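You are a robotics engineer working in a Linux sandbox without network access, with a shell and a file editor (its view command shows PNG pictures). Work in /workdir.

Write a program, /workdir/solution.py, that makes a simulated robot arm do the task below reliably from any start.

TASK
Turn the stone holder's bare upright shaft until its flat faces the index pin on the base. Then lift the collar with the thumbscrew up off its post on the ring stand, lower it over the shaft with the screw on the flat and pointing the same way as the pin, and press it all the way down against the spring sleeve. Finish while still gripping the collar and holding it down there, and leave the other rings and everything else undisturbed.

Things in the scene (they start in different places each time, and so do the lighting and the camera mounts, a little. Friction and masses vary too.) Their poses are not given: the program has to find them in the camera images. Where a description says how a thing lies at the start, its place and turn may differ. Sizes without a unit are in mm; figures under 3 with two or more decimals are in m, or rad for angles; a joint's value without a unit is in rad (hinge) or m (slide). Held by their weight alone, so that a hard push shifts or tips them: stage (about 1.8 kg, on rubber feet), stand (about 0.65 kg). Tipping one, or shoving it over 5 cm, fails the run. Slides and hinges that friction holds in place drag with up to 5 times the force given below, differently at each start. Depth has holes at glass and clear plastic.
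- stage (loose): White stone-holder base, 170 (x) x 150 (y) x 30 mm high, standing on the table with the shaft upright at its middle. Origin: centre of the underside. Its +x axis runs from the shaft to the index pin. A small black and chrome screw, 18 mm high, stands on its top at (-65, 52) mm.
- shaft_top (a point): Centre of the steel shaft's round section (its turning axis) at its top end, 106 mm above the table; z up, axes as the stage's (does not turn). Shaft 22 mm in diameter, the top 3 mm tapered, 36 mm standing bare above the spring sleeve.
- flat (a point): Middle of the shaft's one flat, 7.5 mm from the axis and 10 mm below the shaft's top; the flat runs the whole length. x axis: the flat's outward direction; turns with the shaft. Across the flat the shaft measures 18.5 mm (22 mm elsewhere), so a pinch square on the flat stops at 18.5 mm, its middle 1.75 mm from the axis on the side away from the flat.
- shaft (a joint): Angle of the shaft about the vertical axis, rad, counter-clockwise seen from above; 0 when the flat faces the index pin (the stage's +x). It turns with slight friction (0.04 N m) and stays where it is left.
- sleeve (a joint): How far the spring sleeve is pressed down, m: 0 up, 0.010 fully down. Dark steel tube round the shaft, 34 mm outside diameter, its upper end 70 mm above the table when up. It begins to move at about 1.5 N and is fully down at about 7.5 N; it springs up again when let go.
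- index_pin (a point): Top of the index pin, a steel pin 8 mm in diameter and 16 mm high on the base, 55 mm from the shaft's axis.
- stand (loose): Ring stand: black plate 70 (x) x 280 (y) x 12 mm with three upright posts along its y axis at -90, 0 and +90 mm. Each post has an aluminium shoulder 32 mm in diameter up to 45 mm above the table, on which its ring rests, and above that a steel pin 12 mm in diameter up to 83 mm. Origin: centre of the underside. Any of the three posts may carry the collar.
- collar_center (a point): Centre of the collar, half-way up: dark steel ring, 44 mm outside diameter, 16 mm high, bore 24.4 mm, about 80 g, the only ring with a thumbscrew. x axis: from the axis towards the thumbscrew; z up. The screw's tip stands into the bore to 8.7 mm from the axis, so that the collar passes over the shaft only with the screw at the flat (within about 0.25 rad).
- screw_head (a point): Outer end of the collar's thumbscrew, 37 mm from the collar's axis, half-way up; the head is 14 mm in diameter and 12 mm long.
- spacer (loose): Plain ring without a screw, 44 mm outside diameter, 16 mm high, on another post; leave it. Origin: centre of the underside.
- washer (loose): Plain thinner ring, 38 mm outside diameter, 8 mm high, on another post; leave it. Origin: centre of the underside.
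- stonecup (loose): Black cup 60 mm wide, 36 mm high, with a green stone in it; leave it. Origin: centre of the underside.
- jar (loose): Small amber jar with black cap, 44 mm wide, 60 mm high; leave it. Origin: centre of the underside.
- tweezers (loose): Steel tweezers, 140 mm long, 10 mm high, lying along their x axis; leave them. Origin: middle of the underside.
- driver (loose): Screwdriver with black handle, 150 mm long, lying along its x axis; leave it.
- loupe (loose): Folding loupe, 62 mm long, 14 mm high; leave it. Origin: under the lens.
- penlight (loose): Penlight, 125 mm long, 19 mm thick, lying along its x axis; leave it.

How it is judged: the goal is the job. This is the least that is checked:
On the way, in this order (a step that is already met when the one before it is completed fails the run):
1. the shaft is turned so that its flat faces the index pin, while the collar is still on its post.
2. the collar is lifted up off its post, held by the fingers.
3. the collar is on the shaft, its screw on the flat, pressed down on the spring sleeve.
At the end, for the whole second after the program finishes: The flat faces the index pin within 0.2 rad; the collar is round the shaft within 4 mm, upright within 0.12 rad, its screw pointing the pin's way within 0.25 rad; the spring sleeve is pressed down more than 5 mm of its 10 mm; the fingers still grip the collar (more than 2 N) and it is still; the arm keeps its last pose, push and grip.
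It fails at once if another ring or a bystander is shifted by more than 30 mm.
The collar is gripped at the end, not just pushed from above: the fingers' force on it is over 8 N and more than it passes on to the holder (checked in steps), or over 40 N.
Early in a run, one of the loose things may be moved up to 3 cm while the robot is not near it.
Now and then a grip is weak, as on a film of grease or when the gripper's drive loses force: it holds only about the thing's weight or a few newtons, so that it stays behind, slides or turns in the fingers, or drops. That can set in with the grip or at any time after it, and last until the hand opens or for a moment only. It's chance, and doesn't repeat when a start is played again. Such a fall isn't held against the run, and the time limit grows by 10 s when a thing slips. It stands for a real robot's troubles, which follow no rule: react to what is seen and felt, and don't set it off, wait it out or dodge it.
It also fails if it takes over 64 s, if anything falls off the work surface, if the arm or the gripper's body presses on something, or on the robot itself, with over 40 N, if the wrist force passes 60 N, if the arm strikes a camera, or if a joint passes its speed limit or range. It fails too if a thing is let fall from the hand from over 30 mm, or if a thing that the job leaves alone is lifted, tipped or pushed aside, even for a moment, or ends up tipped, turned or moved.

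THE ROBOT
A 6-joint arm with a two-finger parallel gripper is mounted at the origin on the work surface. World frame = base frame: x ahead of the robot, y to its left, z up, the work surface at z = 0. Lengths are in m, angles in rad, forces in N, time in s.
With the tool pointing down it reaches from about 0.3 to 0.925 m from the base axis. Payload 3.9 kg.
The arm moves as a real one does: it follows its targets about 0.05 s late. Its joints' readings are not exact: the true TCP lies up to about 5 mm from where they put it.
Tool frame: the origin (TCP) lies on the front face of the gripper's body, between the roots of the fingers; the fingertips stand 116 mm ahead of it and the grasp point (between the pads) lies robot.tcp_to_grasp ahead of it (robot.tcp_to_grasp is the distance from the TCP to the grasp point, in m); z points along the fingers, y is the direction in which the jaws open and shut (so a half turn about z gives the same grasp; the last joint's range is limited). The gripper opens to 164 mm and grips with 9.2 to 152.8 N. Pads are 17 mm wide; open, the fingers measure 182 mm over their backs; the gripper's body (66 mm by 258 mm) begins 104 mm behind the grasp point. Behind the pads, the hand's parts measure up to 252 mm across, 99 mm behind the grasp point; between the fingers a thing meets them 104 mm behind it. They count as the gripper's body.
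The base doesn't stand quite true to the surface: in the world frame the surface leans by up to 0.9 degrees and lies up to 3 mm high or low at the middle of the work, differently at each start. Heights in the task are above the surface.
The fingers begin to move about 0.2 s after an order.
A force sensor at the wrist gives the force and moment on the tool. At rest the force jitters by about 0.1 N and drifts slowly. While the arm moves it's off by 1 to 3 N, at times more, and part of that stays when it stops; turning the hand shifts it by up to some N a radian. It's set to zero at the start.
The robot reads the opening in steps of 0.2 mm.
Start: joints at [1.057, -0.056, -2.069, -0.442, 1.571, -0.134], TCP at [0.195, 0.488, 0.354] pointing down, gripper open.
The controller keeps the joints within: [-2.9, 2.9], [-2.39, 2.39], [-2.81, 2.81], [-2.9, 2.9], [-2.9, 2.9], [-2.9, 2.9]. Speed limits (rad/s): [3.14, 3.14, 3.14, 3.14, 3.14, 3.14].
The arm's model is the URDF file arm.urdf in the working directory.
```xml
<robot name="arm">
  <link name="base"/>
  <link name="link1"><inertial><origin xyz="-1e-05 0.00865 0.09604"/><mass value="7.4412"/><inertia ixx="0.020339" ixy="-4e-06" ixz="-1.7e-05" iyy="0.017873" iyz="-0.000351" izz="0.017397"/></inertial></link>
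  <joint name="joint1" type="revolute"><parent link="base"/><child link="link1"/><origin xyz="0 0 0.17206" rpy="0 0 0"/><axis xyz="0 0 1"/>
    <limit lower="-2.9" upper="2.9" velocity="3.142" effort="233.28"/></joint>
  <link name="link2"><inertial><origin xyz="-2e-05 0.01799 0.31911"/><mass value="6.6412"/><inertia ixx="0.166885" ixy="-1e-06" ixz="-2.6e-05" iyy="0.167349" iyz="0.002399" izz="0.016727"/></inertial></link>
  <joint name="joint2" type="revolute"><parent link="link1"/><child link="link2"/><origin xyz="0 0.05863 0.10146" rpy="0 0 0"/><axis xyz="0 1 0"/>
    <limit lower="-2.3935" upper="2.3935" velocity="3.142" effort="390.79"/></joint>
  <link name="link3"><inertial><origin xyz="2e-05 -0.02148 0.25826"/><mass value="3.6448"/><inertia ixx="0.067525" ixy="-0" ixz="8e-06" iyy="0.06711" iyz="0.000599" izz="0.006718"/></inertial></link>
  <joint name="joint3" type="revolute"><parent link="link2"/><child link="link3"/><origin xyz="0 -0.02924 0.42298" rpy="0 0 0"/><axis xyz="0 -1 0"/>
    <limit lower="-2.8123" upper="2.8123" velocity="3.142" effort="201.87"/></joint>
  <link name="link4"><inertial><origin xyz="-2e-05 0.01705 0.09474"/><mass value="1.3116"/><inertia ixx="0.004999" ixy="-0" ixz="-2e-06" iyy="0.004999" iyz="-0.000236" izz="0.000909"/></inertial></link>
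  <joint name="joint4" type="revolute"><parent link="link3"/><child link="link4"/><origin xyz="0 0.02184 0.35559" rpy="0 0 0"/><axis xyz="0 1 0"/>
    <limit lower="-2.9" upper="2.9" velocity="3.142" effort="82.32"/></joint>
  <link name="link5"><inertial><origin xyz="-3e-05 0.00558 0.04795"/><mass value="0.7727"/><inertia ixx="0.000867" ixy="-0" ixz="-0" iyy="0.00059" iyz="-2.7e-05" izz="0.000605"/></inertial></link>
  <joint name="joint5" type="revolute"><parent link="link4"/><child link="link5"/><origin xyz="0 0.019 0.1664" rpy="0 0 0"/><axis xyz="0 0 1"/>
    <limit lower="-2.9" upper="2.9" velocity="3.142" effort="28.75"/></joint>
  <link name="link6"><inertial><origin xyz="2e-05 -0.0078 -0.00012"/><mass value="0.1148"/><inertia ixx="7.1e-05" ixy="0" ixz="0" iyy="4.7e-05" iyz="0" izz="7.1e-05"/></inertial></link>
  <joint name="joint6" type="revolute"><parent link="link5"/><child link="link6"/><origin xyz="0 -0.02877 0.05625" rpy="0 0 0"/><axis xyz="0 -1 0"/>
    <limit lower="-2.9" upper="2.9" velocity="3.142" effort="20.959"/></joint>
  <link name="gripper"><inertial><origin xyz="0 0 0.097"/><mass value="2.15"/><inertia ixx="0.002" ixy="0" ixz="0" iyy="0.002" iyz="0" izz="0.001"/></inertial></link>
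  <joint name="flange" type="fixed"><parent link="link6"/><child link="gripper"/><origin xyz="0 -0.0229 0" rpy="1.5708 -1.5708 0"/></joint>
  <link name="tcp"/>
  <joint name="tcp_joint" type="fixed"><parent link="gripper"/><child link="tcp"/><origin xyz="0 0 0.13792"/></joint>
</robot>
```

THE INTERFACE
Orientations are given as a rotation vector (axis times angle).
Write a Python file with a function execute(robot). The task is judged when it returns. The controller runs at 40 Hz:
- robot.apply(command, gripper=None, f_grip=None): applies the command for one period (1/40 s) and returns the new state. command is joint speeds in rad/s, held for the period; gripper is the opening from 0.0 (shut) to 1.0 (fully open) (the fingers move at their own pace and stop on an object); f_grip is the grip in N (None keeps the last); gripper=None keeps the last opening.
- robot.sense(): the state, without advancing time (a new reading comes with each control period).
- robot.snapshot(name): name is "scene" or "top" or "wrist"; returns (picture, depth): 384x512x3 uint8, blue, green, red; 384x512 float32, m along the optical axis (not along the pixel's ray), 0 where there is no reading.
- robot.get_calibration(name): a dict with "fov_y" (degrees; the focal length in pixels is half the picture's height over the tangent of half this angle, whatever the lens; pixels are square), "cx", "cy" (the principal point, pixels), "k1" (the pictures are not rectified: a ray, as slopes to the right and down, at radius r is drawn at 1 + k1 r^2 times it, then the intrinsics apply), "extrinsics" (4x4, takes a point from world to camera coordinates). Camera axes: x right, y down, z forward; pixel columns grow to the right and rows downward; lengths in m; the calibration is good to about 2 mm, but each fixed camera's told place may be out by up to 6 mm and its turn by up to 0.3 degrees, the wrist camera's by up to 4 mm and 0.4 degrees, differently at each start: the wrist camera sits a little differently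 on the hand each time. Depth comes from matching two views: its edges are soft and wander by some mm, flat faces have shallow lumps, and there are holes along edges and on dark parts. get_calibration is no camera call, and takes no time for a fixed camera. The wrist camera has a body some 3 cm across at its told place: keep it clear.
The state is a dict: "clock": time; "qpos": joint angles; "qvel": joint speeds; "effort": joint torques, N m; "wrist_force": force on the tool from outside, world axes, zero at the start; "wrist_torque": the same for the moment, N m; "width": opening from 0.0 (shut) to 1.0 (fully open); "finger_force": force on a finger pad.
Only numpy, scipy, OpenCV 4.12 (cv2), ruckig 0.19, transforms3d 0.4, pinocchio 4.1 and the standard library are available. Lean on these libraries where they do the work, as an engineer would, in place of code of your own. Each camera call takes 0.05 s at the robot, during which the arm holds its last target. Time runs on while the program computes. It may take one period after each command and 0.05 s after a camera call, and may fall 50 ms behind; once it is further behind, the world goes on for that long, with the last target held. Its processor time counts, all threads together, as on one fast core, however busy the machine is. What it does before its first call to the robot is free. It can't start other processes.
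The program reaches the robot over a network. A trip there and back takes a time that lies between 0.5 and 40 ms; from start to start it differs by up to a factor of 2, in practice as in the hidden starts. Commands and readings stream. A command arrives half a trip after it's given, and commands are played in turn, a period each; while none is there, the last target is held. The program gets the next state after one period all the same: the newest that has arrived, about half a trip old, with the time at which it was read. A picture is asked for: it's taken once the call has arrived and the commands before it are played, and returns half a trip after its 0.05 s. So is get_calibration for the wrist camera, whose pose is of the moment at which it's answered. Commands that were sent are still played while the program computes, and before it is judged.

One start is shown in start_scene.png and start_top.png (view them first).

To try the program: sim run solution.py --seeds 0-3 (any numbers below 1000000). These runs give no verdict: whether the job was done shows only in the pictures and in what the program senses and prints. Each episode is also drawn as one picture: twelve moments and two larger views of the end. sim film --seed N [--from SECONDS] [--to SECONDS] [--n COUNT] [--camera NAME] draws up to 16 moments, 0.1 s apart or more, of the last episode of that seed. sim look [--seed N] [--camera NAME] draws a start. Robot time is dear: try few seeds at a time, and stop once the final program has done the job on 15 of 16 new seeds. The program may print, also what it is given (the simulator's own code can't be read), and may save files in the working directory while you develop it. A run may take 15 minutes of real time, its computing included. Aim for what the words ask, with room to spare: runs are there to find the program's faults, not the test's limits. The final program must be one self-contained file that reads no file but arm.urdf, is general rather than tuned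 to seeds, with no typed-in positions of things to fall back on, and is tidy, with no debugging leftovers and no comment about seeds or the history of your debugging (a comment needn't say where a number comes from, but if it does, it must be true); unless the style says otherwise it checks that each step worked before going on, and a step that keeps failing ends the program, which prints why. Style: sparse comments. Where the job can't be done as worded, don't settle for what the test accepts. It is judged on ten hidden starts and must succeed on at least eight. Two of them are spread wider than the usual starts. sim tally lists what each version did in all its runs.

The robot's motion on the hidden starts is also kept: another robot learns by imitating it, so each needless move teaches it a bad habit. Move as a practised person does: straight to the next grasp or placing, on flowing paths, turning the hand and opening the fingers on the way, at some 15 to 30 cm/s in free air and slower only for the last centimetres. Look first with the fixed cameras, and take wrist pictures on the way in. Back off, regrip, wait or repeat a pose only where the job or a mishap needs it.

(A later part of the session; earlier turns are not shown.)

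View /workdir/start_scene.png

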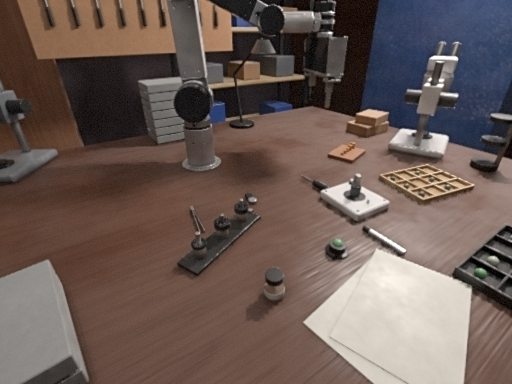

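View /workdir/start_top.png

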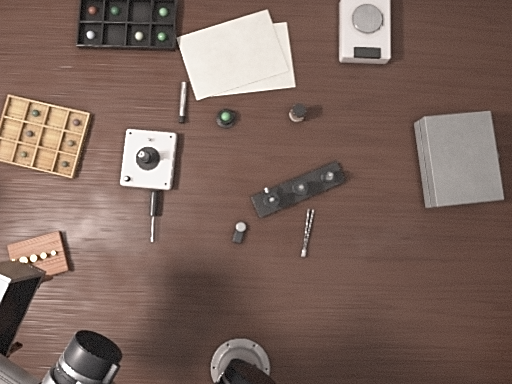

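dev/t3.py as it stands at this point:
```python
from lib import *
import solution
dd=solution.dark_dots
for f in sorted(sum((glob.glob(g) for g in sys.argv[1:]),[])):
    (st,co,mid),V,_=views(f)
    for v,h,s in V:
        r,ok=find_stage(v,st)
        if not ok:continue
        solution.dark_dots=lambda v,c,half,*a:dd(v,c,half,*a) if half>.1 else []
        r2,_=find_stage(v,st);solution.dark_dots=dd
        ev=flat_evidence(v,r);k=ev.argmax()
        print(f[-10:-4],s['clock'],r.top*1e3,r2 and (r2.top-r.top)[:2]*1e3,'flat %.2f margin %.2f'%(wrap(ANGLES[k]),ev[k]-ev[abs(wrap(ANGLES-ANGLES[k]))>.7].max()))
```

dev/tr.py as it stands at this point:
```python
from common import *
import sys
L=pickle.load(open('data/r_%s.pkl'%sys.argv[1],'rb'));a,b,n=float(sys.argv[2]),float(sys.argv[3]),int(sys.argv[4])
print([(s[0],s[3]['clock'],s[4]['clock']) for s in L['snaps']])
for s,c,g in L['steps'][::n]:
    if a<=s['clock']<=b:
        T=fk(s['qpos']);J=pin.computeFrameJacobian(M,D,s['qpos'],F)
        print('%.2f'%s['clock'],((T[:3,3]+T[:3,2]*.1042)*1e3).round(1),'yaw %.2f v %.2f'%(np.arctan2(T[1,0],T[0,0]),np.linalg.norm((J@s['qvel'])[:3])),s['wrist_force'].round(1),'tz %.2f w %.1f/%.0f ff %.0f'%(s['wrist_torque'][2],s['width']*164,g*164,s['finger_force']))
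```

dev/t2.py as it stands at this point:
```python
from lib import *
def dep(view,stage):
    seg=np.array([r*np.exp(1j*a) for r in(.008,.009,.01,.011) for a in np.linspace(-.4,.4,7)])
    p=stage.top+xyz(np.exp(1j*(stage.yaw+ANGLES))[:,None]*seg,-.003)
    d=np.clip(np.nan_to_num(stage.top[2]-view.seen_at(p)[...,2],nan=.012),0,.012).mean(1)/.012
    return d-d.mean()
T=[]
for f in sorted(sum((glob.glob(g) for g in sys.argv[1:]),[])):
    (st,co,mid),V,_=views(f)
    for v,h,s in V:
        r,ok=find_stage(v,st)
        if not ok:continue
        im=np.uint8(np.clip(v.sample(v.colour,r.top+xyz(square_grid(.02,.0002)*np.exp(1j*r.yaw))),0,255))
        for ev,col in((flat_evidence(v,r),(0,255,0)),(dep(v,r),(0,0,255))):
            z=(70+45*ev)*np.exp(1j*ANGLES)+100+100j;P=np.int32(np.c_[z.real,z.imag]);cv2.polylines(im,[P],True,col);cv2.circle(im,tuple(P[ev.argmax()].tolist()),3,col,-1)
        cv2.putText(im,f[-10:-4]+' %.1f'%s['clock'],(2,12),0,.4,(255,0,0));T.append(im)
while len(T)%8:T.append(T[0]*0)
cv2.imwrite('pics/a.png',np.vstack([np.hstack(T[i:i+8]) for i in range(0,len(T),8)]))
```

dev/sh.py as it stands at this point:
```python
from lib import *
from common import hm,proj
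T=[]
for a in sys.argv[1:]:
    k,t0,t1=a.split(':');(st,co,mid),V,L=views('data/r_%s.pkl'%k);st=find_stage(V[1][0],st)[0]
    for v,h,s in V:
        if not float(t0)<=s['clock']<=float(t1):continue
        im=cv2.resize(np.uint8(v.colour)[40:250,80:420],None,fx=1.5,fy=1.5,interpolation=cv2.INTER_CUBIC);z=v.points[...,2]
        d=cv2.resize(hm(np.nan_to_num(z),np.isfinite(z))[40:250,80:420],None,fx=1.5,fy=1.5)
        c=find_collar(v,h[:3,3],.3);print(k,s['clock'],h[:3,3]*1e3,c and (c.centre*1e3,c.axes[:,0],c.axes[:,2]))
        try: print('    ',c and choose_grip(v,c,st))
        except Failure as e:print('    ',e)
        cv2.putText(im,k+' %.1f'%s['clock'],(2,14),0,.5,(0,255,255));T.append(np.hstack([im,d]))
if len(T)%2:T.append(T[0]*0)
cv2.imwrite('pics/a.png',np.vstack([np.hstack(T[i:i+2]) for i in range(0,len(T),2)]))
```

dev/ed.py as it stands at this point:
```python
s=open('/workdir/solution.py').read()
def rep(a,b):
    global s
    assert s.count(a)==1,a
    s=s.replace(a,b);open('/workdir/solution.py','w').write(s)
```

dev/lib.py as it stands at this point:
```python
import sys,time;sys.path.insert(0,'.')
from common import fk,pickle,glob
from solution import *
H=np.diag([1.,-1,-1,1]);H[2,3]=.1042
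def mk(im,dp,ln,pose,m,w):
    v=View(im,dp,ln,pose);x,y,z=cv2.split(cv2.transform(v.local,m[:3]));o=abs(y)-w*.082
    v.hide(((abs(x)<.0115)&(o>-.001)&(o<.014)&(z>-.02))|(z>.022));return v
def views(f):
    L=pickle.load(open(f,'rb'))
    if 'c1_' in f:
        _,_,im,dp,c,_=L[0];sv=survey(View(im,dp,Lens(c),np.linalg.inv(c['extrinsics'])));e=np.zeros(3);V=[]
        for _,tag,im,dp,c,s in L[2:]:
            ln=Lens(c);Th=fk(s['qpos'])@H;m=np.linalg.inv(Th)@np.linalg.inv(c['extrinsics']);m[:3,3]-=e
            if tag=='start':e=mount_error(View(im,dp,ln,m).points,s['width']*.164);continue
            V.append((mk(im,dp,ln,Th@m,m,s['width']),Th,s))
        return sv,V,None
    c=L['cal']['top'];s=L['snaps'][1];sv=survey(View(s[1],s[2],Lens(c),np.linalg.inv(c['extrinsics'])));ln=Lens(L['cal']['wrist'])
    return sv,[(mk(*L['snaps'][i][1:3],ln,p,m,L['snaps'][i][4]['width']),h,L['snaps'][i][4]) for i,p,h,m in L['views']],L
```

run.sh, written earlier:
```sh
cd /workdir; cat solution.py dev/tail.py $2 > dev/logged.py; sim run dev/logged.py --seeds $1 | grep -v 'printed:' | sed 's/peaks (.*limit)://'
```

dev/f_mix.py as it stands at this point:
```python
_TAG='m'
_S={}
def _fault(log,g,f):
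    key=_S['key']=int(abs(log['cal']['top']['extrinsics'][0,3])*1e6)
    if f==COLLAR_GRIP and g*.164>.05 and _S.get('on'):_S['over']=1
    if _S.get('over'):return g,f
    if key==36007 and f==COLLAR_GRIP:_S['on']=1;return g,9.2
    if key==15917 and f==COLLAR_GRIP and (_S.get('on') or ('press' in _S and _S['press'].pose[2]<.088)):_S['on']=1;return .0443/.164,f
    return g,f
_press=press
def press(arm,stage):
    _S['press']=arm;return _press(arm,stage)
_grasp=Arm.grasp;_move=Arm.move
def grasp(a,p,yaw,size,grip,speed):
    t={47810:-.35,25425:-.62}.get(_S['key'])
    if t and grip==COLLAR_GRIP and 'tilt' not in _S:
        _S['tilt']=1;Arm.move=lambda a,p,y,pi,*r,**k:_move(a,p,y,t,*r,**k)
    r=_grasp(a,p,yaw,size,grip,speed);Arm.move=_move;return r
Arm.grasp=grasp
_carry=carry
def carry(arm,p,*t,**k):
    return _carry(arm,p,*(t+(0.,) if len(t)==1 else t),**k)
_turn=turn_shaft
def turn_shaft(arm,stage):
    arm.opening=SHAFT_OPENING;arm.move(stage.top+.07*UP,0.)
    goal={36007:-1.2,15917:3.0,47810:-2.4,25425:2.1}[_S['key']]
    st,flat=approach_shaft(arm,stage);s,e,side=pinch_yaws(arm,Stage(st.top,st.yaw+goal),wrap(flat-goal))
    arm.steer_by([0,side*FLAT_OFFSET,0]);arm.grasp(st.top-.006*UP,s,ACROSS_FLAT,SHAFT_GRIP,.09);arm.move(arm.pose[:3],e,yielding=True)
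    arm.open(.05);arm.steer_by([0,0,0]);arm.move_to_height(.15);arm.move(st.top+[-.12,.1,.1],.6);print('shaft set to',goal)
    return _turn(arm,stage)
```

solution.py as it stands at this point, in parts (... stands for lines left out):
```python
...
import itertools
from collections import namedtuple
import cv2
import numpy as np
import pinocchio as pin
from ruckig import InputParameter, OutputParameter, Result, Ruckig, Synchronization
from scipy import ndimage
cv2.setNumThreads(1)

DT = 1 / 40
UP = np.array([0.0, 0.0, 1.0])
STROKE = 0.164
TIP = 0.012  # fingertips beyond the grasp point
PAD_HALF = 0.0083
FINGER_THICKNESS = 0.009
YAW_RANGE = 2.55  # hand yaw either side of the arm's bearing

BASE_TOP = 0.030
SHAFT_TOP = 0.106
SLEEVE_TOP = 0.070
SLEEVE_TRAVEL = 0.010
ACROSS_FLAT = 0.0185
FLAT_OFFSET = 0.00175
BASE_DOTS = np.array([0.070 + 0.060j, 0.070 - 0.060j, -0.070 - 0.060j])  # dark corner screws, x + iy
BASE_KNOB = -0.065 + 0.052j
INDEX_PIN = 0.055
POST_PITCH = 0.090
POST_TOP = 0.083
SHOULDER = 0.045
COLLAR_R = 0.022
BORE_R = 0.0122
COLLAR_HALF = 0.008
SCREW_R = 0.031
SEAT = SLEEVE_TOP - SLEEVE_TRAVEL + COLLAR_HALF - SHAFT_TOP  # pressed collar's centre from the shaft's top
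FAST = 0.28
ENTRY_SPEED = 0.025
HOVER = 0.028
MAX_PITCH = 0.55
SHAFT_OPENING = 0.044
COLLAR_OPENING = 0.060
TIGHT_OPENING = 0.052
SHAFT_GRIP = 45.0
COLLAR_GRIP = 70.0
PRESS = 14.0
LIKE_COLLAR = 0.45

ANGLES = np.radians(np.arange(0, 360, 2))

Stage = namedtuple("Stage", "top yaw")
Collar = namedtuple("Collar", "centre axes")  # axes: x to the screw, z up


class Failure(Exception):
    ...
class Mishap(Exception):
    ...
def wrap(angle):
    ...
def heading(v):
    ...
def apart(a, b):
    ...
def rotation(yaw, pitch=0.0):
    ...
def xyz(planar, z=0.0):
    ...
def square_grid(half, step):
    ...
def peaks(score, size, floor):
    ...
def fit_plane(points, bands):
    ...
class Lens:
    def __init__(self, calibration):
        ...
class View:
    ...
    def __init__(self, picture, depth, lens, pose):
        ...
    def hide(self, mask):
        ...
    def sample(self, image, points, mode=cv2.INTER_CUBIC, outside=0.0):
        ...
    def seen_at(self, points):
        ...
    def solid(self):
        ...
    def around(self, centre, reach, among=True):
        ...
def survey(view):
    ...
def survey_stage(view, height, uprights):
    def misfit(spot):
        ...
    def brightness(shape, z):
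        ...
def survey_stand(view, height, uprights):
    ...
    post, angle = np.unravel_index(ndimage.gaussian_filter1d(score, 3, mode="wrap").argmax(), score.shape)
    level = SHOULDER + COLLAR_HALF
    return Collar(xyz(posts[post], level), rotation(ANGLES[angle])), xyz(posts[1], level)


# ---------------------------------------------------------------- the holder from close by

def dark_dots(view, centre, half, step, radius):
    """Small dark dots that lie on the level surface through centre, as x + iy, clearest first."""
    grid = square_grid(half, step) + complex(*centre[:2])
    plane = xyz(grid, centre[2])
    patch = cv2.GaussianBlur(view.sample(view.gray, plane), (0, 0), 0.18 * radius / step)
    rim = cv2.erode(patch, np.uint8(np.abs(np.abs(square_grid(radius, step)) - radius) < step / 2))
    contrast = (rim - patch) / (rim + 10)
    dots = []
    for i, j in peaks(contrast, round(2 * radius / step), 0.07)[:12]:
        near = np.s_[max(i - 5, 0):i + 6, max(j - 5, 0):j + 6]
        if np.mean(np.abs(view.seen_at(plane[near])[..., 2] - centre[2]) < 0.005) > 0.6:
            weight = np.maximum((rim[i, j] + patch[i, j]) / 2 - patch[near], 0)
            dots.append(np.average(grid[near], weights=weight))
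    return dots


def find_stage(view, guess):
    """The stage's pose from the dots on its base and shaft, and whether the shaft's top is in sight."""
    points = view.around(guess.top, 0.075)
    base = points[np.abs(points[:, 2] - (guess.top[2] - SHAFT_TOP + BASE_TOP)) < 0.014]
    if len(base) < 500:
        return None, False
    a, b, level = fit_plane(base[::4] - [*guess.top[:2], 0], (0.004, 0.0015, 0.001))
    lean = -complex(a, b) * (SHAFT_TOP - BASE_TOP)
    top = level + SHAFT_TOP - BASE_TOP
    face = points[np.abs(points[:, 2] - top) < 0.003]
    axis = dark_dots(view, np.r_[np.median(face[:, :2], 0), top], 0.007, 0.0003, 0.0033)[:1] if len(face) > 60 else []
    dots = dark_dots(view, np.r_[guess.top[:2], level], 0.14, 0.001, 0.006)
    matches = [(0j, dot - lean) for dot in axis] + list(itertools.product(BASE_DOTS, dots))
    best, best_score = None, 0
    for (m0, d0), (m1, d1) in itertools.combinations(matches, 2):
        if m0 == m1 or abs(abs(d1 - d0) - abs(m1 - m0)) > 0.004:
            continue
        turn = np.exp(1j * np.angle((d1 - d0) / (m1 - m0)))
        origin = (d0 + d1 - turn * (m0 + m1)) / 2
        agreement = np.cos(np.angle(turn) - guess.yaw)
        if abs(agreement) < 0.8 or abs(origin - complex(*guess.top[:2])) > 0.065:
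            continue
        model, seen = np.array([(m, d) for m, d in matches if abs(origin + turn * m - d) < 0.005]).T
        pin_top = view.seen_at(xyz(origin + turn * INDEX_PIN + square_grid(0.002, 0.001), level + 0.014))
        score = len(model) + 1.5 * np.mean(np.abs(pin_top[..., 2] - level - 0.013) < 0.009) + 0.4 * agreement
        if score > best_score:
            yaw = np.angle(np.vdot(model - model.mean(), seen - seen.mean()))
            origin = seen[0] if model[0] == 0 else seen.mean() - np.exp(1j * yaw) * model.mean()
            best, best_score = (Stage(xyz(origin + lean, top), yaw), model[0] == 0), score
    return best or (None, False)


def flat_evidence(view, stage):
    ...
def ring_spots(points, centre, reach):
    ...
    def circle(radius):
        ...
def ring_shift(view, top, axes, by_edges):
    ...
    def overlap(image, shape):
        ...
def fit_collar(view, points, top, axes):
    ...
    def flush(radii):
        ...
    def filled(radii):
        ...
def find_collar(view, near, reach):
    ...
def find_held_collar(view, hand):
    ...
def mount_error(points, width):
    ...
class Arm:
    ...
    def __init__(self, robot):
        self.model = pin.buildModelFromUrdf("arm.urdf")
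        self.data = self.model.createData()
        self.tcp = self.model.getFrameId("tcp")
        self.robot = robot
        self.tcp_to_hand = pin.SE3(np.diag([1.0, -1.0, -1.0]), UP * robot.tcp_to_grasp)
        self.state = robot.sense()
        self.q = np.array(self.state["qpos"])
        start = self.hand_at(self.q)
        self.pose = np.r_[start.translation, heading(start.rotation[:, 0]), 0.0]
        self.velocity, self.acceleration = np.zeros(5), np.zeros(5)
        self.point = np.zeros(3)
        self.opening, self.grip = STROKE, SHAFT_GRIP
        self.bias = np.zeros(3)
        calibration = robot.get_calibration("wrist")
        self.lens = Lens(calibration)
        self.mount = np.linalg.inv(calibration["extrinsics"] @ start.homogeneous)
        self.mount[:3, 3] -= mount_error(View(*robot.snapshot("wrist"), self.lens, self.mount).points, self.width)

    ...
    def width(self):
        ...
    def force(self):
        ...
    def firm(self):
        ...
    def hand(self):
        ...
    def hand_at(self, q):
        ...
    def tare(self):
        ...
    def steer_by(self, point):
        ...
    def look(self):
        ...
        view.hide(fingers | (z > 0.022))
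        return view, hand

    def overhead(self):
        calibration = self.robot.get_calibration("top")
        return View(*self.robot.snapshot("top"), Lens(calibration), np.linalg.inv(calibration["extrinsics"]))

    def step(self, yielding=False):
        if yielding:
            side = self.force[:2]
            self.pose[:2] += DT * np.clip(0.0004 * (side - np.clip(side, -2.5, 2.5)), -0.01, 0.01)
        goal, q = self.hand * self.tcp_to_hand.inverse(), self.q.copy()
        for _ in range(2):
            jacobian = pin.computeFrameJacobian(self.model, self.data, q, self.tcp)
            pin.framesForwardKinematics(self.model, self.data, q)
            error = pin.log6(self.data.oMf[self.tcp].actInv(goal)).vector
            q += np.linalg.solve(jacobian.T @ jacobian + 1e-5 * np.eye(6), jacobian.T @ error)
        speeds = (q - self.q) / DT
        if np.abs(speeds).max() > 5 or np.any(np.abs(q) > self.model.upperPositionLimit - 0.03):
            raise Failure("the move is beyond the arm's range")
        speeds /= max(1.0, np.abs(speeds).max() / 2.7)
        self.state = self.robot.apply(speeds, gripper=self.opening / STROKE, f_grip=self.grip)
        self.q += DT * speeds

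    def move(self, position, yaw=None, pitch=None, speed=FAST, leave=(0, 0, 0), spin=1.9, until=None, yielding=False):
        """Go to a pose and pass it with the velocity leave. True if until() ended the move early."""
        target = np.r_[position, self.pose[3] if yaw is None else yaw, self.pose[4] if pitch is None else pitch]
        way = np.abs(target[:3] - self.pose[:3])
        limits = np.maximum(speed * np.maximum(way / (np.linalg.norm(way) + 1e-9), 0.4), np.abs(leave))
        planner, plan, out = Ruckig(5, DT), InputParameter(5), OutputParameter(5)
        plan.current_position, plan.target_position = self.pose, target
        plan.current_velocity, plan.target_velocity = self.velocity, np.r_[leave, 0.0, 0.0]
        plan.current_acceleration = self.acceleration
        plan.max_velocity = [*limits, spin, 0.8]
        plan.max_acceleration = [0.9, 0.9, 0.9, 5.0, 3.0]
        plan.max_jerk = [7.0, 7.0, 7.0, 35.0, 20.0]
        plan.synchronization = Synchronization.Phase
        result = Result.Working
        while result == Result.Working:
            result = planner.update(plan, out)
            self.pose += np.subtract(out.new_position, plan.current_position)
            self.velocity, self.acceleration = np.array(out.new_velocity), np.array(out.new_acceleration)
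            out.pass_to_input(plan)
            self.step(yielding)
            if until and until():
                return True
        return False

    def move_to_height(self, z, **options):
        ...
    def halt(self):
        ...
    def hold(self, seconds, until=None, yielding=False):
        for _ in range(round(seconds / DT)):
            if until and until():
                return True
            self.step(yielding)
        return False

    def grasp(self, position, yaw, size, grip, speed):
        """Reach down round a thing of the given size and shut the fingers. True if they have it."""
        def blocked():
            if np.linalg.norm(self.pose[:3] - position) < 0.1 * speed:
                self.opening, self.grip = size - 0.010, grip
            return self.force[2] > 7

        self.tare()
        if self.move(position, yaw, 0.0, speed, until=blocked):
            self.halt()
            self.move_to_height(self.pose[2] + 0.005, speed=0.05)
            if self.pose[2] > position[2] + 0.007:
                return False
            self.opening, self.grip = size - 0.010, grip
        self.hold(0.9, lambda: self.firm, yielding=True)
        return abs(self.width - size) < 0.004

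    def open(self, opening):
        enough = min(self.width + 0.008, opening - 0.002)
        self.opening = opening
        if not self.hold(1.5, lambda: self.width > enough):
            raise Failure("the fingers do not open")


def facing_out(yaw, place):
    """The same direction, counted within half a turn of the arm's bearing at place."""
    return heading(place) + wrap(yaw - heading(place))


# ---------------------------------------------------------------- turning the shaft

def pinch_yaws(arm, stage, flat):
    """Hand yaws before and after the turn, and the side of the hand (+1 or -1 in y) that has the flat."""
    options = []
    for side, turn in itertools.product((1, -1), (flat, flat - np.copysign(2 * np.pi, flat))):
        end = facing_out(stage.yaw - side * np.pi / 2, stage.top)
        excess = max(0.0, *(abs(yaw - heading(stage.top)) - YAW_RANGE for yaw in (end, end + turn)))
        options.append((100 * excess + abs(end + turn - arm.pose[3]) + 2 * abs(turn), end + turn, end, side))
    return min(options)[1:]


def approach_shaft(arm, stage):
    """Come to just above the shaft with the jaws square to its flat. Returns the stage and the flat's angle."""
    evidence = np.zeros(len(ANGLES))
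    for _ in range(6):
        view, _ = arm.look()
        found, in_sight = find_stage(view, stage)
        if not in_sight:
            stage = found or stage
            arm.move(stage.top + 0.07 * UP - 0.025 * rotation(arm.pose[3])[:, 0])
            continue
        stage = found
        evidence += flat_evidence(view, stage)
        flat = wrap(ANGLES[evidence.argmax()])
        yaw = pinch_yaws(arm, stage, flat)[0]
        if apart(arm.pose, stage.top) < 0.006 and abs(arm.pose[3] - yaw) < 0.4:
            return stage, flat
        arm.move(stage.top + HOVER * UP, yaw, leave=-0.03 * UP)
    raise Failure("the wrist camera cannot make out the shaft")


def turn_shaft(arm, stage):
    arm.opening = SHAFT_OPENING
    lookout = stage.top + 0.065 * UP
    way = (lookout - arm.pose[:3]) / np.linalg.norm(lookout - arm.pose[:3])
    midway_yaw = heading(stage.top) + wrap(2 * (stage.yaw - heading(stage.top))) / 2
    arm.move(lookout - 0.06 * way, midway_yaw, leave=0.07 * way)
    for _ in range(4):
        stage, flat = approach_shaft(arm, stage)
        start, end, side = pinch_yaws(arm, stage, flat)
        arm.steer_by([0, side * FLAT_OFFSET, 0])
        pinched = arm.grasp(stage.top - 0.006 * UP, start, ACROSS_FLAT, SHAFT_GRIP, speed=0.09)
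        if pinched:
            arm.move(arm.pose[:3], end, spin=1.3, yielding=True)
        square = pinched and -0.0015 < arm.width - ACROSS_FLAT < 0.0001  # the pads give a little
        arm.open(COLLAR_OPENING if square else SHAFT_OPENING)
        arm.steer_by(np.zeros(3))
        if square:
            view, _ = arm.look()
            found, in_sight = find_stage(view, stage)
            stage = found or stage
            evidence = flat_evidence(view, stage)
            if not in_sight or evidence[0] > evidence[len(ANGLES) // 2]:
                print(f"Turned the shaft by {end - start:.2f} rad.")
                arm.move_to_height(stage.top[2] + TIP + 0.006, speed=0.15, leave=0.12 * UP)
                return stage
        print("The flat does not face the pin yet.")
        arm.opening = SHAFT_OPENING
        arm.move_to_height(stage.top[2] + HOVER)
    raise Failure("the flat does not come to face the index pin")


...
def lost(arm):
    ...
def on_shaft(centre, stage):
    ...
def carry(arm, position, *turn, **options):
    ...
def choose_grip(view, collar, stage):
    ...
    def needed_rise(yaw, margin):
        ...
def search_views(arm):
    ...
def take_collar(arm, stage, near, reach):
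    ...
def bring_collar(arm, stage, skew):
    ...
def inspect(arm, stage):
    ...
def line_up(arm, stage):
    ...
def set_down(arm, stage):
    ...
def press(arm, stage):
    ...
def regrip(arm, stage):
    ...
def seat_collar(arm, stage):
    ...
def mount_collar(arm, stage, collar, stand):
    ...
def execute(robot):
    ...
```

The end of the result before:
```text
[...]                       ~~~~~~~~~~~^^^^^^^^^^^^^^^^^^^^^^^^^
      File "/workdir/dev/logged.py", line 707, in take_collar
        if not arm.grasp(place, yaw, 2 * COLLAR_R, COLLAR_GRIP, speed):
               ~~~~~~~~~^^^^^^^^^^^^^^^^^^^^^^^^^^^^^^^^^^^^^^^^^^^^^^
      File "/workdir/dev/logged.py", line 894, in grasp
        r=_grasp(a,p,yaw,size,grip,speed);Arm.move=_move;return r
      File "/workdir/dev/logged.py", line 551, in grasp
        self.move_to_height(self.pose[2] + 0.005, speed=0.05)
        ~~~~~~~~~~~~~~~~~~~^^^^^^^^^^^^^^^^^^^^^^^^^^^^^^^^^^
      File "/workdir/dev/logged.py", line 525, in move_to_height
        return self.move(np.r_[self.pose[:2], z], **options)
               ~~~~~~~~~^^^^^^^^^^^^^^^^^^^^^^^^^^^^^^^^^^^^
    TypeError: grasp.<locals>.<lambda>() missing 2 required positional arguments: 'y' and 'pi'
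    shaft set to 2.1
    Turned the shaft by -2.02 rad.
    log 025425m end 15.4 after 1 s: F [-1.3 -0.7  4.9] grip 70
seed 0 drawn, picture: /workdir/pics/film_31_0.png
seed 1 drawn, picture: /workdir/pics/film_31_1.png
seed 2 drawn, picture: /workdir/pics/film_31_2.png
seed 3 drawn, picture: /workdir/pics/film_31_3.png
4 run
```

```bash
cd /workdir; python dev/t3.py 'data/r_*m.pkl'; python dev/tr.py 036007m 1.9 7 5; python dev/tr.py 047810m 3.5 13 8;  python dev/t2.py 'data/r_*m.pkl'; cp pics/a.png pics/b.png; python dev/sh.py 036007m:0:9 >/dev/null
```

View /workdir/pics/b.png

View /workdir/pics/a.png

```text
15917m 1.775 [488.07 332.94 105.18] [-0.09 -0.02] flat 0.73 margin 0.58
15917m 2.6667 [511.62 322.94 105.06] [-0.93  0.36] flat 0.73 margin 0.86
15917m 3.2333 [511.44 322.74 105.17] [-1.2   0.52] flat 0.77 margin 0.84
15917m 8.55 [511.22 322.78 105.01] [-0.96  0.39] flat 2.93 margin 0.92
15917m 9.8417 [510.55 322.71 105.12] [-0.71  0.71] flat 2.97 margin 0.47
15917m 13.7 [511.42 322.38 105.34] [-1.62  0.02] flat 0.28 margin 0.74
25425m 2.0 [490.69 191.97 104.56] [-0.21 -0.01] flat 1.12 margin 0.84
25425m 2.9833 [491.19 191.68 105.11] [-0.11  0.14] flat 1.19 margin 0.94
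25425m 7.825 [491.   191.95 104.34] [-0.44  0.04] flat 2.06 margin 0.90
25425m 8.6917 [490.77 191.94 104.95] [0.15 0.16] flat 1.99 margin 0.60
25425m 11.8583 [491.17 191.4  104.59] [-0.5  -0.33] flat -0.07 margin 1.06
36007m 2.1833 [463.3  139.44 108.29] [0.79 0.  ] flat 1.26 margin 0.64
36007m 3.1417 [464.26 139.11 108.77] [0.67 0.02] flat 1.29 margin 0.85
47810m 2.375 [531.08 118.59 104.23] [0.14 0.06] flat 1.01 margin 0.94
47810m 3.4417 [531.95 118.94 104.47] [-0.01 -0.56] flat 1.01 margin 0.97
47810m 9.575 [531.59 118.18 104.33] None flat -2.02 margin 0.61
47810m 10.7167 [532.71 117.99 104.42] None flat -1.88 margin 0.76
47810m 19.5333 [532.42 116.65 104.45] [-1.18  0.9 ] flat 2.86 margin 0.61
47810m 20.475 [530.83 117.99 104.86] [-0.3   0.37] flat 2.72 margin 0.66
47810m 22.2667 [530.77 118.02 104.88] [-0.29  0.33] flat 3.07 margin 0.62
[('wrist', 0.0083, 0.075), ('top', 0.075, 0.1417), ('wrist', 2.1167, 2.1833), ('wrist', 3.0833, 3.1417), ('wrist', 10.2417, 10.3083), ('wrist', 10.7583, 10.825), ('wrist', 10.85, 10.9167), ('wrist', 10.9417, 11.0083), ('wrist', 11.0333, 11.1), ('wrist', 11.125, 11.1917), ('wrist', 12.2167, 12.2833), ('scene', 12.2833, 12.35)]
1.92 [456.6 159.2 179.4] yaw 0.06 v 0.22 [ 3.  -2.1  0. ] tz -0.01 w 44.1/44 ff 0
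2.04 [468.1 145.  176.4] yaw 0.01 v 0.07 [ 2.7 -2.1 -1. ] tz -0.02 w 44.1/44 ff 0
2.23 [470.6 142.8 176.4] yaw -0.00 v 0.00 [ 0.1 -0.  -0.5] tz -0.01 w 44.1/44 ff 0
2.36 [471.3 142.9 176. ] yaw -0.01 v 0.03 [ 0.5 -0.1  0.9] tz 0.00 w 44.1/44 ff 0
2.48 [469.9 142.6 169.6] yaw -0.08 v 0.06 [ 0.1 -0.8 -0.7] tz 0.01 w 44.1/44 ff 0
2.61 [468.7 142.1 163. ] yaw -0.22 v 0.05 [ 0.4 -1.  -0.4] tz 0.01 w 44.1/44 ff 0
2.73 [467.6 141.6 156.5] yaw -0.40 v 0.05 [ 1.3 -0.  -1.5] tz -0.01 w 44.1/44 ff 0
2.86 [466.5 141.1 150. ] yaw -0.55 v 0.05 [ 0.3 -1.2  0.3] tz -0.02 w 44.1/44 ff 0
2.98 [465.4 140.5 143.5] yaw -0.63 v 0.05 [ 0.4 -1.4  0.1] tz -0.04 w 44.1/44 ff 0
3.17 [463.9 139.8 136.3] yaw -0.65 v 0.01 [ 0.1 -1.2 -1.5] tz -0.02 w 44.1/44 ff 0
3.29 [464.2 139.7 134.4] yaw -0.64 v 0.02 [ 0.4 -1.  -0.2] tz -0.03 w 44.1/44 ff 0
3.42 [464.1 139.7 132.4] yaw -0.59 v 0.02 [-0.5 -1.1  0.3] tz -0.03 w 44.1/44 ff 0
3.54 [464.1 139.7 130.5] yaw -0.46 v 0.02 [ 0.9 -1.  -1.5] tz -0.03 w 44.1/44 ff 0
3.67 [463.9 139.7 128.6] yaw -0.26 v 0.01 [-0.2 -0.7 -0.2] tz -0.02 w 44.1/44 ff 0
3.79 [463.7 139.7 126.7] yaw -0.03 v 0.02 [ 0.4 -1.3  0.3] tz -0.01 w 44.1/44 ff 0
3.92 [463.4 139.6 124.8] yaw 0.21 v 0.02 [ 0.7 -0.  -1. ] tz -0.02 w 44.1/44 ff 0
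4.04 [463.2 139.6 122.9] yaw 0.45 v 0.01 [ 0.2 -0.3  0.7] tz -0.01 w 44.1/44 ff 0
4.17 [462.9 139.5 121.1] yaw 0.69 v 0.02 [-0.  -1.5 -0.1] tz -0.01 w 44.1/44 ff 0
4.29 [462.7 139.5 119.2] yaw 0.92 v 0.01 [-0.2  0.2  0.2] tz -0.01 w 44.1/44 ff 0
4.42 [462.5 139.4 117.3] yaw 1.16 v 0.01 [-1.3  0.7  0.2] tz -0.01 w 44.1/44 ff 0
4.54 [462.5 139.1 115.4] yaw 1.40 v 0.01 [ 0.5  1.4 -0.7] tz -0.00 w 44.1/44 ff 0
4.67 [462.6 138.8 113.5] yaw 1.64 v 0.02 [-0.4 -0.9 -0.8] tz -0.01 w 44.1/44 ff 0
4.79 [462.8 138.5 111.6] yaw 1.88 v 0.01 [-1.1 -0.1 -0.6] tz -0.00 w 44.1/8 ff 0
4.92 [463.1 138.1 109.7] yaw 2.11 v 0.02 [-0.1 -0.   0.4] tz 0.00 w 43.8/8 ff 0
5.04 [463.4 137.9 107.8] yaw 2.31 v 0.02 [-0.8 -0.7 -0.4] tz 0.01 w 30.1/8 ff 0
5.17 [463.9 137.7 106.3] yaw 2.44 v 0.01 [-24.2  -6.3  31.2] tz -0.12 w 17.7/8 ff 45
5.29 [464.2 137.7 106.2] yaw 2.47 v 0.00 [-33.3  -6.8  45.1] tz -0.11 w 17.7/8 ff 45
5.42 [463.1 137.6 106.8] yaw 2.47 v 0.02 [  4.5   1.1 -12. ] tz -0.08 w 17.7/8 ff 45
5.54 [460.7 137.3 106.9] yaw 2.47 v 0.00 [ -1.1  -0.1 -17.7] tz -0.02 w 17.7/8 ff 45
5.67 [461.3 137.4 107.6] yaw 2.47 v 0.01 [ -0.6  -0.3 -18. ] tz 0.03 w 17.7/8 ff 45
5.79 [461.9 137.5 108.2] yaw 2.42 v 0.00 [ -0.3  -0.7 -17.6] tz 0.05 w 17.7/8 ff 45
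5.92 [461.9 137.5 108.4] yaw 2.29 v 0.00 [ -0.3  -0.7 -17.7] tz 0.06 w 17.7/8 ff 45
6.04 [462.  137.5 108.5] yaw 2.08 v 0.00 [ -0.1  -0.2 -17.6] tz 0.02 w 17.7/8 ff 45
6.17 [461.9 137.7 108.5] yaw 1.85 v 0.00 [ -1.1  -0.5 -17.4] tz 0.01 w 17.7/8 ff 45
6.29 [461.8 138.1 108.5] yaw 1.61 v 0.00 [ -1.5  -0.7 -17.3] tz -0.00 w 17.7/8 ff 45
6.42 [461.7 138.5 108.5] yaw 1.37 v 0.00 [ -1.9   0.6 -19. ] tz 0.00 w 17.7/8 ff 45
6.54 [461.8 138.9 108.7] yaw 1.14 v 0.01 [ -1.3  -0.8 -18.2] tz 0.01 w 17.7/8 ff 45
6.67 [462.2 139.3 109. ] yaw 0.90 v 0.01 [  1.4   0.1 -18.2] tz 0.01 w 17.7/8 ff 45
6.79 [462.6 139.5 109.2] yaw 0.66 v 0.00 [ -0.1  -0.5 -18.5] tz -0.00 w 17.7/8 ff 45
6.92 [463.  139.8 109.2] yaw 0.42 v 0.00 [ -1.1   0.2 -17.3] tz -0.02 w 17.7/8 ff 45
[('wrist', 0.0083, 0.0667), ('top', 0.0667, 0.1333), ('wrist', 2.3083, 2.375), ('wrist', 3.375, 3.4417), ('wrist', 9.5167, 9.575), ('wrist', 10.65, 10.7167), ('wrist', 13.7417, 13.8), ('wrist', 15.475, 15.5417), ('wrist', 19.4667, 19.5333), ('wrist', 20.4083, 20.475), ('wrist', 22.2, 22.2667), ('wrist', 27.2167, 27.275), ('wrist', 28.275, 28.3417), ('scene', 28.3417, 28.4)]
3.69 [531.8 118.5 120.9] yaw -0.85 v 0.10 [-0.3 -0.7  0.9] tz 0.00 w 44.1/44 ff 0
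3.89 [531.1 118.4 102.8] yaw -0.85 v 0.07 [-0.2  0.1 -0.7] tz 0.00 w 44.1/8 ff 0
4.09 [530.9 118.3  98.4] yaw -0.85 v 0.00 [ 0.4 -0.5  0.3] tz 0.01 w 36.8/8 ff 0
4.29 [530.8 117.9  98.4] yaw -0.85 v 0.00 [-4.2 -0.2  3.8] tz 0.14 w 17.7/8 ff 45
4.49 [530.9 117.9  98.4] yaw -0.81 v 0.00 [-4.2  1.3 -0.3] tz -0.17 w 17.7/8 ff 45
4.69 [531.  117.6  98.4] yaw -0.59 v 0.00 [ 2.9  0.8 -2.9] tz -0.20 w 17.7/8 ff 45
4.89 [531.3 117.3  98.5] yaw -0.23 v 0.00 [ 3.2  0.3 -7. ] tz -0.19 w 17.7/8 ff 45
5.09 [531.9 117.3  98.5] yaw 0.15 v 0.00 [ 2.1 -0.3 -7.4] tz -0.18 w 17.7/8 ff 45
5.29 [532.5 117.4  98.5] yaw 0.53 v 0.00 [ 0.1  1.7 -5.2] tz -0.18 w 17.7/8 ff 45
5.49 [533.  117.8  98.5] yaw 0.91 v 0.00 [-1.8  2.5 -2.8] tz -0.18 w 17.7/8 ff 45
5.69 [533.4 118.   98.5] yaw 1.29 v 0.00 [ 0.8 -0.1 -4.2] tz -0.62 w 17.7/8 ff 45
5.89 [533.5 118.4  98.5] yaw 1.67 v 0.00 [ 0.7 -1.3 -3.4] tz -0.58 w 17.7/8 ff 45
6.09 [533.5 118.9  98.5] yaw 1.94 v 0.00 [-0.6 -0.2 -3.5] tz -0.55 w 17.7/8 ff 45
6.29 [533.4 119.1  98.5] yaw 2.02 v 0.00 [-0.  -0.8 -3.9] tz -0.56 w 17.7/8 ff 45
6.49 [533.6 119.3  98.5] yaw 2.02 v 0.00 [-0.9 -1.8 -4.9] tz -0.47 w 17.7/50 ff 45
6.69 [534.4 119.7  99.1] yaw 2.02 v 0.00 [-0.2 -0.1 -0.4] tz -0.00 w 38.8/50 ff 0
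6.89 [533.7 119.7 108.7] yaw 2.02 v 0.13 [ 0.2 -0.3 -1. ] tz -0.02 w 49.8/50 ff 0
7.09 [534.6 119.8 140.4] yaw 2.02 v 0.14 [ 0.  -0.   1.9] tz -0.00 w 50.0/50 ff 0
7.29 [534.4 119.8 150.7] yaw 2.02 v 0.00 [-0.4 -0.2 -0.4] tz -0.01 w 50.0/50 ff 0
7.49 [531.5 122.4 152.3] yaw 1.98 v 0.07 [ 1.6 -0.9 -0.4] tz 0.02 w 50.0/50 ff 0
7.69 [512.9 137.6 160.6] yaw 1.76 v 0.19 [ 1.  -1.2 -1.4] tz 0.01 w 50.0/50 ff 0
7.89 [481.6 163.3 174.8] yaw 1.40 v 0.22 [-1.1 -1.8  0.7] tz 0.01 w 50.0/50 ff 0
8.09 [449.1 189.9 189.4] yaw 1.02 v 0.22 [-0.7  0.4  2.6] tz -0.01 w 50.0/50 ff 0
8.29 [423.  211.4 201.2] yaw 0.72 v 0.12 [-2.   1.1  0.2] tz 0.01 w 50.0/50 ff 0
8.49 [413.3 219.3 205.6] yaw 0.60 v 0.01 [-0.  -0.6  0.1] tz -0.01 w 50.0/50 ff 0
8.69 [414.  217.8 204.1] yaw 0.59 v 0.06 [-1.2  0.7 -0.2] tz 0.01 w 50.0/44 ff 0
8.89 [427.1 203.  198.2] yaw 0.45 v 0.11 [-0.4 -0.5  0.2] tz 0.01 w 44.3/44 ff 0
9.09 [442.4 187.6 193.8] yaw 0.13 v 0.11 [-0.5 -1.  -0.2] tz -0.01 w 44.1/44 ff 0
9.29 [457.6 172.3 189.4] yaw -0.17 v 0.11 [ 0.2 -0.3  0.1] tz -0.02 w 44.1/44 ff 0
9.49 [472.9 157.1 185.1] yaw -0.28 v 0.10 [ 0.7 -1.3 -0.4] tz -0.00 w 44.1/44 ff 0
9.75 [484.6 147.8 181. ] yaw -0.29 v 0.08 [ 0.3 -0.8  0.6] tz 0.01 w 44.1/44 ff 0
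9.95 [495.6 141.  170.3] yaw -0.43 v 0.08 [-0.3 -1.  -0.1] tz 0.02 w 44.1/44 ff 0
10.15 [506.6 134.3 159.9] yaw -0.76 v 0.08 [-0.9 -0.2 -0.4] tz 0.00 w 44.1/44 ff 0
10.35 [517.6 127.6 149.4] yaw -1.11 v 0.08 [-0.2 -0.6 -0.3] tz -0.02 w 44.1/44 ff 0
10.55 [528.5 120.9 139. ] yaw -1.29 v 0.08 [ 0.5  0.2 -0.4] tz -0.01 w 44.1/44 ff 0
10.82 [533.1 118.2 131.9] yaw -1.31 v 0.03 [-0.2 -0.7  1.4] tz 0.01 w 44.1/44 ff 0
11.02 [533.6 118.3 116.7] yaw -1.27 v 0.09 [-0.7 -0.1  0.3] tz 0.00 w 44.1/44 ff 0
11.22 [534.3 118.3 100. ] yaw -1.22 v 0.05 [-0.3  0.1 -0.8] tz 0.01 w 44.1/8 ff 0
11.42 [534.6 118.4  98.3] yaw -1.21 v 0.00 [-0.1 -0.2  0.2] tz 0.01 w 30.1/8 ff 0
11.62 [534.4 118.3  98.2] yaw -1.21 v 0.00 [-3.8 -1.6  1.9] tz 0.10 w 17.9/8 ff 45
11.82 [534.4 118.6  98.3] yaw -1.13 v 0.00 [-0.5  0.8 -2.5] tz -0.62 w 17.7/8 ff 45
12.02 [534.3 119.   98.3] yaw -0.90 v 0.00 [-0.4 -0.1 -4.9] tz -0.55 w 17.7/8 ff 45
12.22 [534.  119.3  98.3] yaw -0.64 v 0.00 [ 1.1 -0.6 -4. ] tz -0.56 w 17.7/8 ff 45
12.42 [533.6 119.5  98.3] yaw -0.38 v 0.00 [-0.4  0.1 -3.6] tz -0.57 w 17.7/8 ff 45
12.62 [533.1 119.6  98.3] yaw -0.12 v 0.00 [ 0.  -1.5 -3.5] tz -0.58 w 17.7/8 ff 45
12.82 [532.6 119.6  98.3] yaw 0.14 v 0.00 [ 0.1  0.7 -3.3] tz -0.59 w 17.7/8 ff 45
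```

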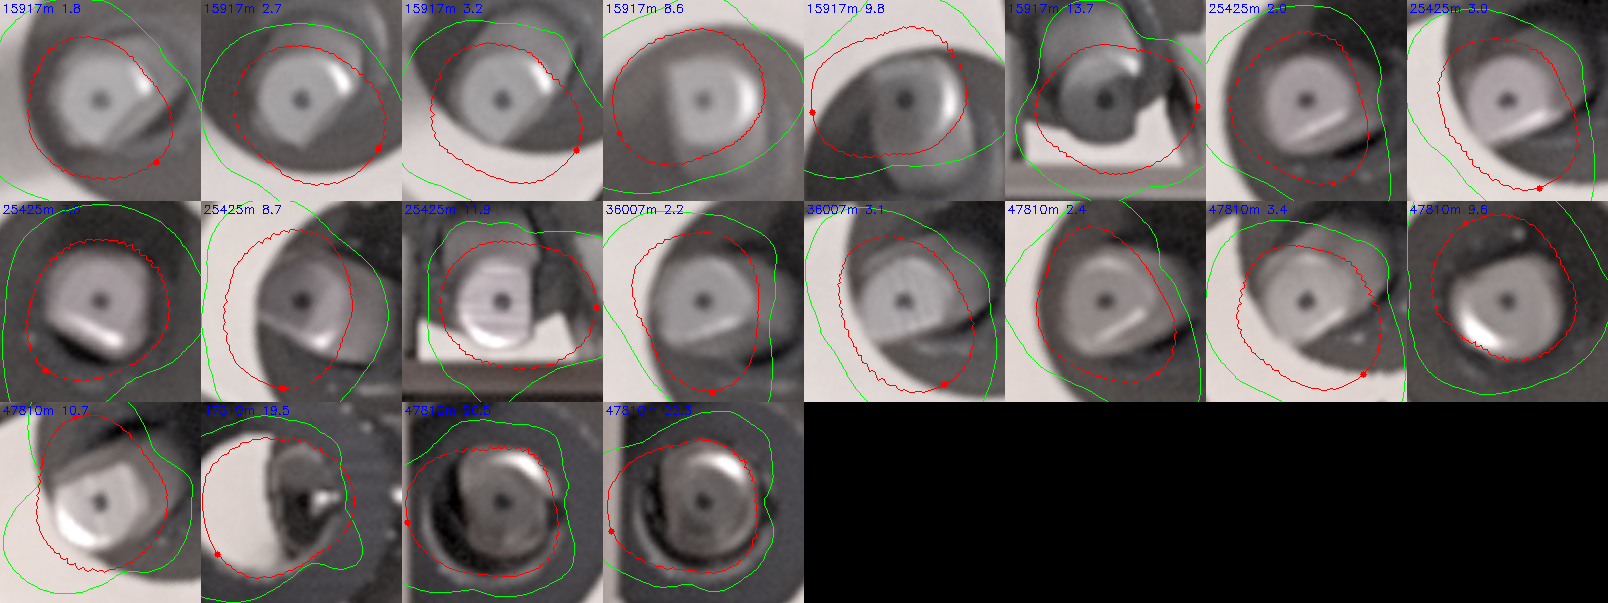

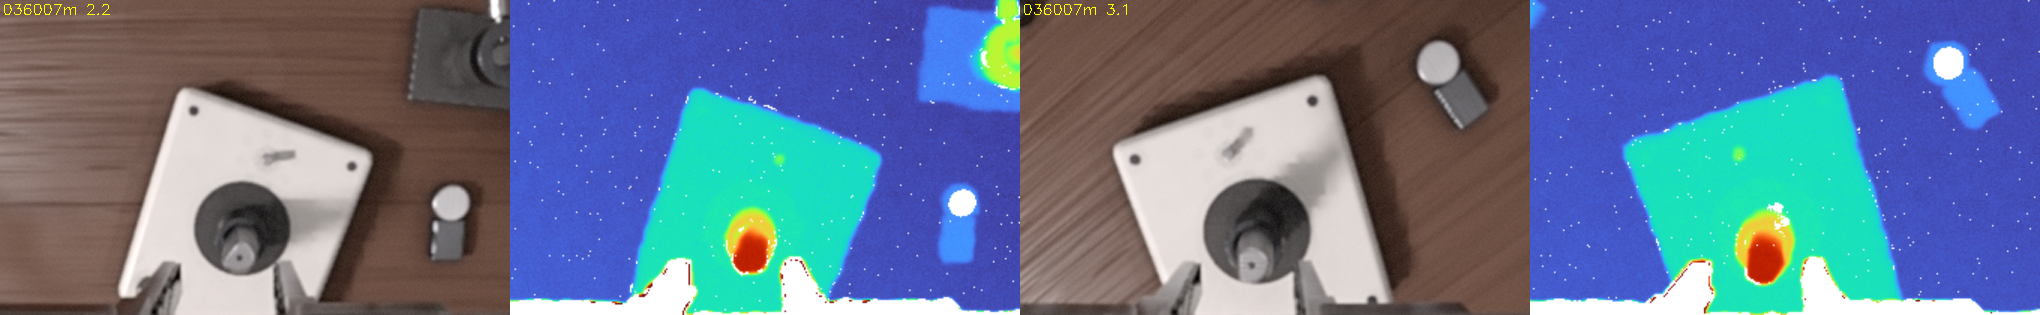

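```bash
cd /workdir; cat > dev/ed4.py <<'E'
import ed
from ed import rep
def between(a,b,new):
    i=ed.s.index(a);rep(ed.s[i:ed.s.index(b,i)],new)
between("    def grasp(","    def open(",'''    def grasp(self, position, yaw, size, grip, speed):
        """Reach down round a thing of the given size and shut the fingers. True if they have it."""
        wide, shut = self.opening, size - 0.010

        def blocked():
            if self.time_left < FINGER_DELAY:
                self.opening = shut
            return self.force[2] > 7

        self.tare()
        self.grip = grip
        if self.move(position, yaw, 0.0, speed, until=blocked):
            self.opening = wide
            self.halt()
            self.move_to_height(self.pose[2] + 0.005, speed=0.05)
            if self.pose[2] > position[2] + 0.007:
                return False
        self.opening = shut
        self.hold(0.9, lambda: self.firm, yielding=FREELY)
        return abs(self.width - size) < 0.004

''')
rep("            out.pass_to_input(plan)\n","            self.time_left = out.trajectory.duration - out.time\n            out.pass_to_input(plan)\n")
rep("        self.point = np.zeros(3)\n","        self.time_left = 0.0\n        self.point = np.zeros(3)\n")
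rep("FINGER_THICKNESS = 0.009\n","FINGER_THICKNESS = 0.009\nFINGER_DELAY = 0.2\n")
between("    def step(","        goal, q",'''    def step(self, yielding=STIFF):
        load = self.force - np.clip(self.force, -2.5, 2.5)
        self.pose[:3] += DT * np.clip(0.0003 * load, -0.01, 0.01) * yielding
''')
ed.s=ed.s.replace("yielding=False","yielding=STIFF")
rep("spin=1.3, yielding=True","spin=1.3, yielding=FREELY")
ed.s=ed.s.replace("yielding=True","yielding=SIDEWAYS")
rep("LIKE_COLLAR = 0.45\n","LIKE_COLLAR = 0.45\nSTIFF, SIDEWAYS, FREELY = (0, 0, 0), (1, 1, 0), (1, 1, 1)  # axes along which the hand gives way to a force\n")
between("def pinch_yaws","def approach_shaft",'''def pinch_yaws(arm, stage, flat):
    """Hand yaws before and after the turn, and the side of the hand (+1 or -1 in y) that has the flat."""
    low, high = heading(stage.top) - YAW_RANGE, heading(stage.top) + YAW_RANGE
    options = []
    for side in (1, -1):
        start = facing_out(stage.yaw + flat - side * np.pi / 2, stage.top)
        end = np.clip(start - flat, low, high)
        if low < start < high:
            options.append((100 * abs(start - flat - end) + abs(start - arm.pose[3]), start, end, side))
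    return min(options)[1:]


''')
rep('''            if not in_sight or evidence[0] > evidence[len(ANGLES) // 2]:
''','''            right_side = not in_sight or evidence[0] > evidence[len(ANGLES) // 2]
            if right_side and abs(wrap(end + side * np.pi / 2 - stage.yaw)) < 0.06:
''')
rep('''        agreement = np.cos(np.angle(turn) - guess.yaw)
        if abs(agreement) < 0.8 or abs(origin''','''        if abs(origin''')
rep('''        score = len(model) + 1.5 * np.mean(np.abs(pin_top[..., 2] - level - 0.013) < 0.009) + 0.4 * agreement
''','''        pin_seen = np.mean(np.abs(pin_top[..., 2] - level - 0.013) < 0.009)
        score = len(model) + 2 * pin_seen + 0.5 * np.cos(np.angle(turn) - guess.yaw)
''')
rep('''    axis = dark_dots(view, np.r_[np.median(face[:, :2], 0), top], 0.007, 0.0003, 0.0033)[:1] if len(face) > 60 else []
''','''    axis = dark_dots(view, np.r_[np.median(face[:, :2], 0), top], 0.007, 0.0003, 0.0033) if len(face) > 60 else []
    axis = [dot for dot in axis if is_level(view, xyz(dot + square_grid(0.0035, 0.0005), top), 0.75)][:1]
''')
rep("        if np.mean(np.abs(view.seen_at(plane[near])[..., 2] - centre[2]) < 0.005) > 0.6:","        if is_level(view, plane[near], 0.6):")
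rep('''def dark_dots(''','''def is_level(view, points, share):
    """Whether that share of the depth readings towards the points lies at their height."""
    offset = np.abs(view.seen_at(points)[..., 2] - points[..., 2])
    return (offset < 0.005).sum() > share * max(np.isfinite(offset).sum(), 0.6 * offset.size)


def dark_dots(''')
E
python dev/ed4.py
cat > dev/t4.py <<'E'
from lib import *
import solution
dd=solution.dark_dots;fp=solution.fit_plane
A=[];n=0
for f in sorted(glob.glob('data/r_*')):
    if 'm.pkl' in f:continue
    (st,co,mid),V,_=views(f);row=[]
    for v,h,s in V:
        r,ok=find_stage(v,st);row.append('-' if r is None else '%.2f%s'%(wrap(r.yaw-st.yaw),'*'*int(ok)))
        if not ok:continue
        solution.dark_dots=lambda v,c,half,*a:dd(v,c,half,*a) if half>.1 else []
        r2,_=find_stage(v,st);solution.fit_plane=lambda *a:fp(*a)*[0,0,1];r3,_=find_stage(v,st);solution.dark_dots=dd;solution.fit_plane=fp
        if r2 and r3:A.append([apart(r2.top,r.top),apart(r3.top,r.top),apart((r2.top+r3.top)/2,r.top)])
    print(f,*row)
print(np.percentile(A,[50,90,100],axis=0)*1e3)
E
python dev/t4.py
python - <<'E'
s=open('/workdir/dev/f_mix.py').read()
s=s.replace("lambda a,p,y,pi,*r,**k:_move(a,p,y,t,*r,**k)","lambda a,p,y=None,pi=None,*r,**k:_move(a,p,y,t,*r,**k)").replace("47810:-2.4,25425:2.1","47810:-2.0,25425:-.6").replace("_S['tilt']=1;","_S['tilt']=1;a.halt();a.move(p+.05*UP,yaw,t);").replace("arm.steer_by([0,side","arm.move(arm.pose[:3],s);arm.steer_by([0,side").replace("47810:-.35,25425:-.62","47810:-.35,25425:-.6")
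open('/workdir/dev/f_mix.py','w').write(s)
E
bash dev/run.sh 0,2,3 dev/f_mix.py
```

```text
data/r_015917.pkl -0.03* -0.03* -0.03* -0.03* -0.04* - -0.03 -0.03
data/r_015917d.pkl -0.03* -0.03* -0.03* -0.03* -0.04* - -0.03* -0.03* -0.03* -0.03 -0.03
data/r_023009d.pkl -0.01* -0.01* -0.01* -0.01* - -0.02 -0.01 -0.01 -0.01
data/r_025425.pkl -0.00* -0.00* -0.00* - -0.00 -0.00
data/r_025425d.pkl -0.00* -0.00* -0.00* - 0.00 - -0.00 -0.00
data/r_029540d.pkl -0.01* -0.01* -0.01* -0.01* -0.01* - -0.01* -0.01* - - -0.01 -0.01
data/r_029606d.pkl -0.01* -0.01* -0.01* - - - -0.01 -0.01
data/r_036007.pkl 0.02* 0.01* 0.01 0.02 0.01 0.01
data/r_036007d.pkl 0.02* 0.01* 0.01 0.02 - 0.01 0.01
data/r_046334d.pkl 0.02* 0.02* 0.02* - - 0.02 0.02 0.02
data/r_047810.pkl -0.01* -0.01* -0.01* - -0.01 -0.01
data/r_047810d.pkl -0.01* -0.01* -0.01* - -0.01* -0.01* -0.01* -0.01 -0.01
[[0.44 1.18 0.5 ]
 [1.04 1.95 1.36]
 [1.63 2.24 1.75]]
seed 0: ran (24.38 s)
   {'wrist_N': 12.88, 'joint_speed': 0.61}
    shaft set to -1.2
    Turned the shaft by 1.26 rad.
    Collar -0.0 mm above its seat, screw -0.01 rad off the pin, push 13 N, grip 70 N.
    Done: holding the collar down on the sleeve.
    log 036007m end 21.9 after 1 s: F [-2.7 -0.7 12.1] grip 70
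seed 2: ran (28.25 s)
   {'wrist_N': 12.6, 'joint_speed': 0.61}
    shaft set to -2.0
    Turned the shaft by 2.06 rad.
    Collar 0.1 mm above its seat, screw 0.01 rad off the pin, push 13 N, grip 70 N.
    Done: holding the collar down on the sleeve.
    log 047810m end 25.8 after 1 s: F [-4.9 -0.6 11.8] grip 70
seed 3: ran (34.75 s, 0.06 s of it while the program computed)
   {'wrist_N': 18.31, 'joint_speed': 0.7}
    shaft set to -0.6
    Turned the shaft by 0.70 rad.
    Mishap: the collar had tipped in the fingers.
    Collar -0.2 mm above its seat, screw -0.01 rad off the pin, push 13 N, grip 70 N.
    Done: holding the collar down on the sleeve.
    log 025425m end 32.3 after 1 s: F [-2.4 -1.  11.1] grip 70
seed 0 drawn, picture: /workdir/pics/film_34_0.png
seed 2 drawn, picture: /workdir/pics/film_34_2.png
seed 3 drawn, picture: /workdir/pics/film_34_3.png
3 run
```

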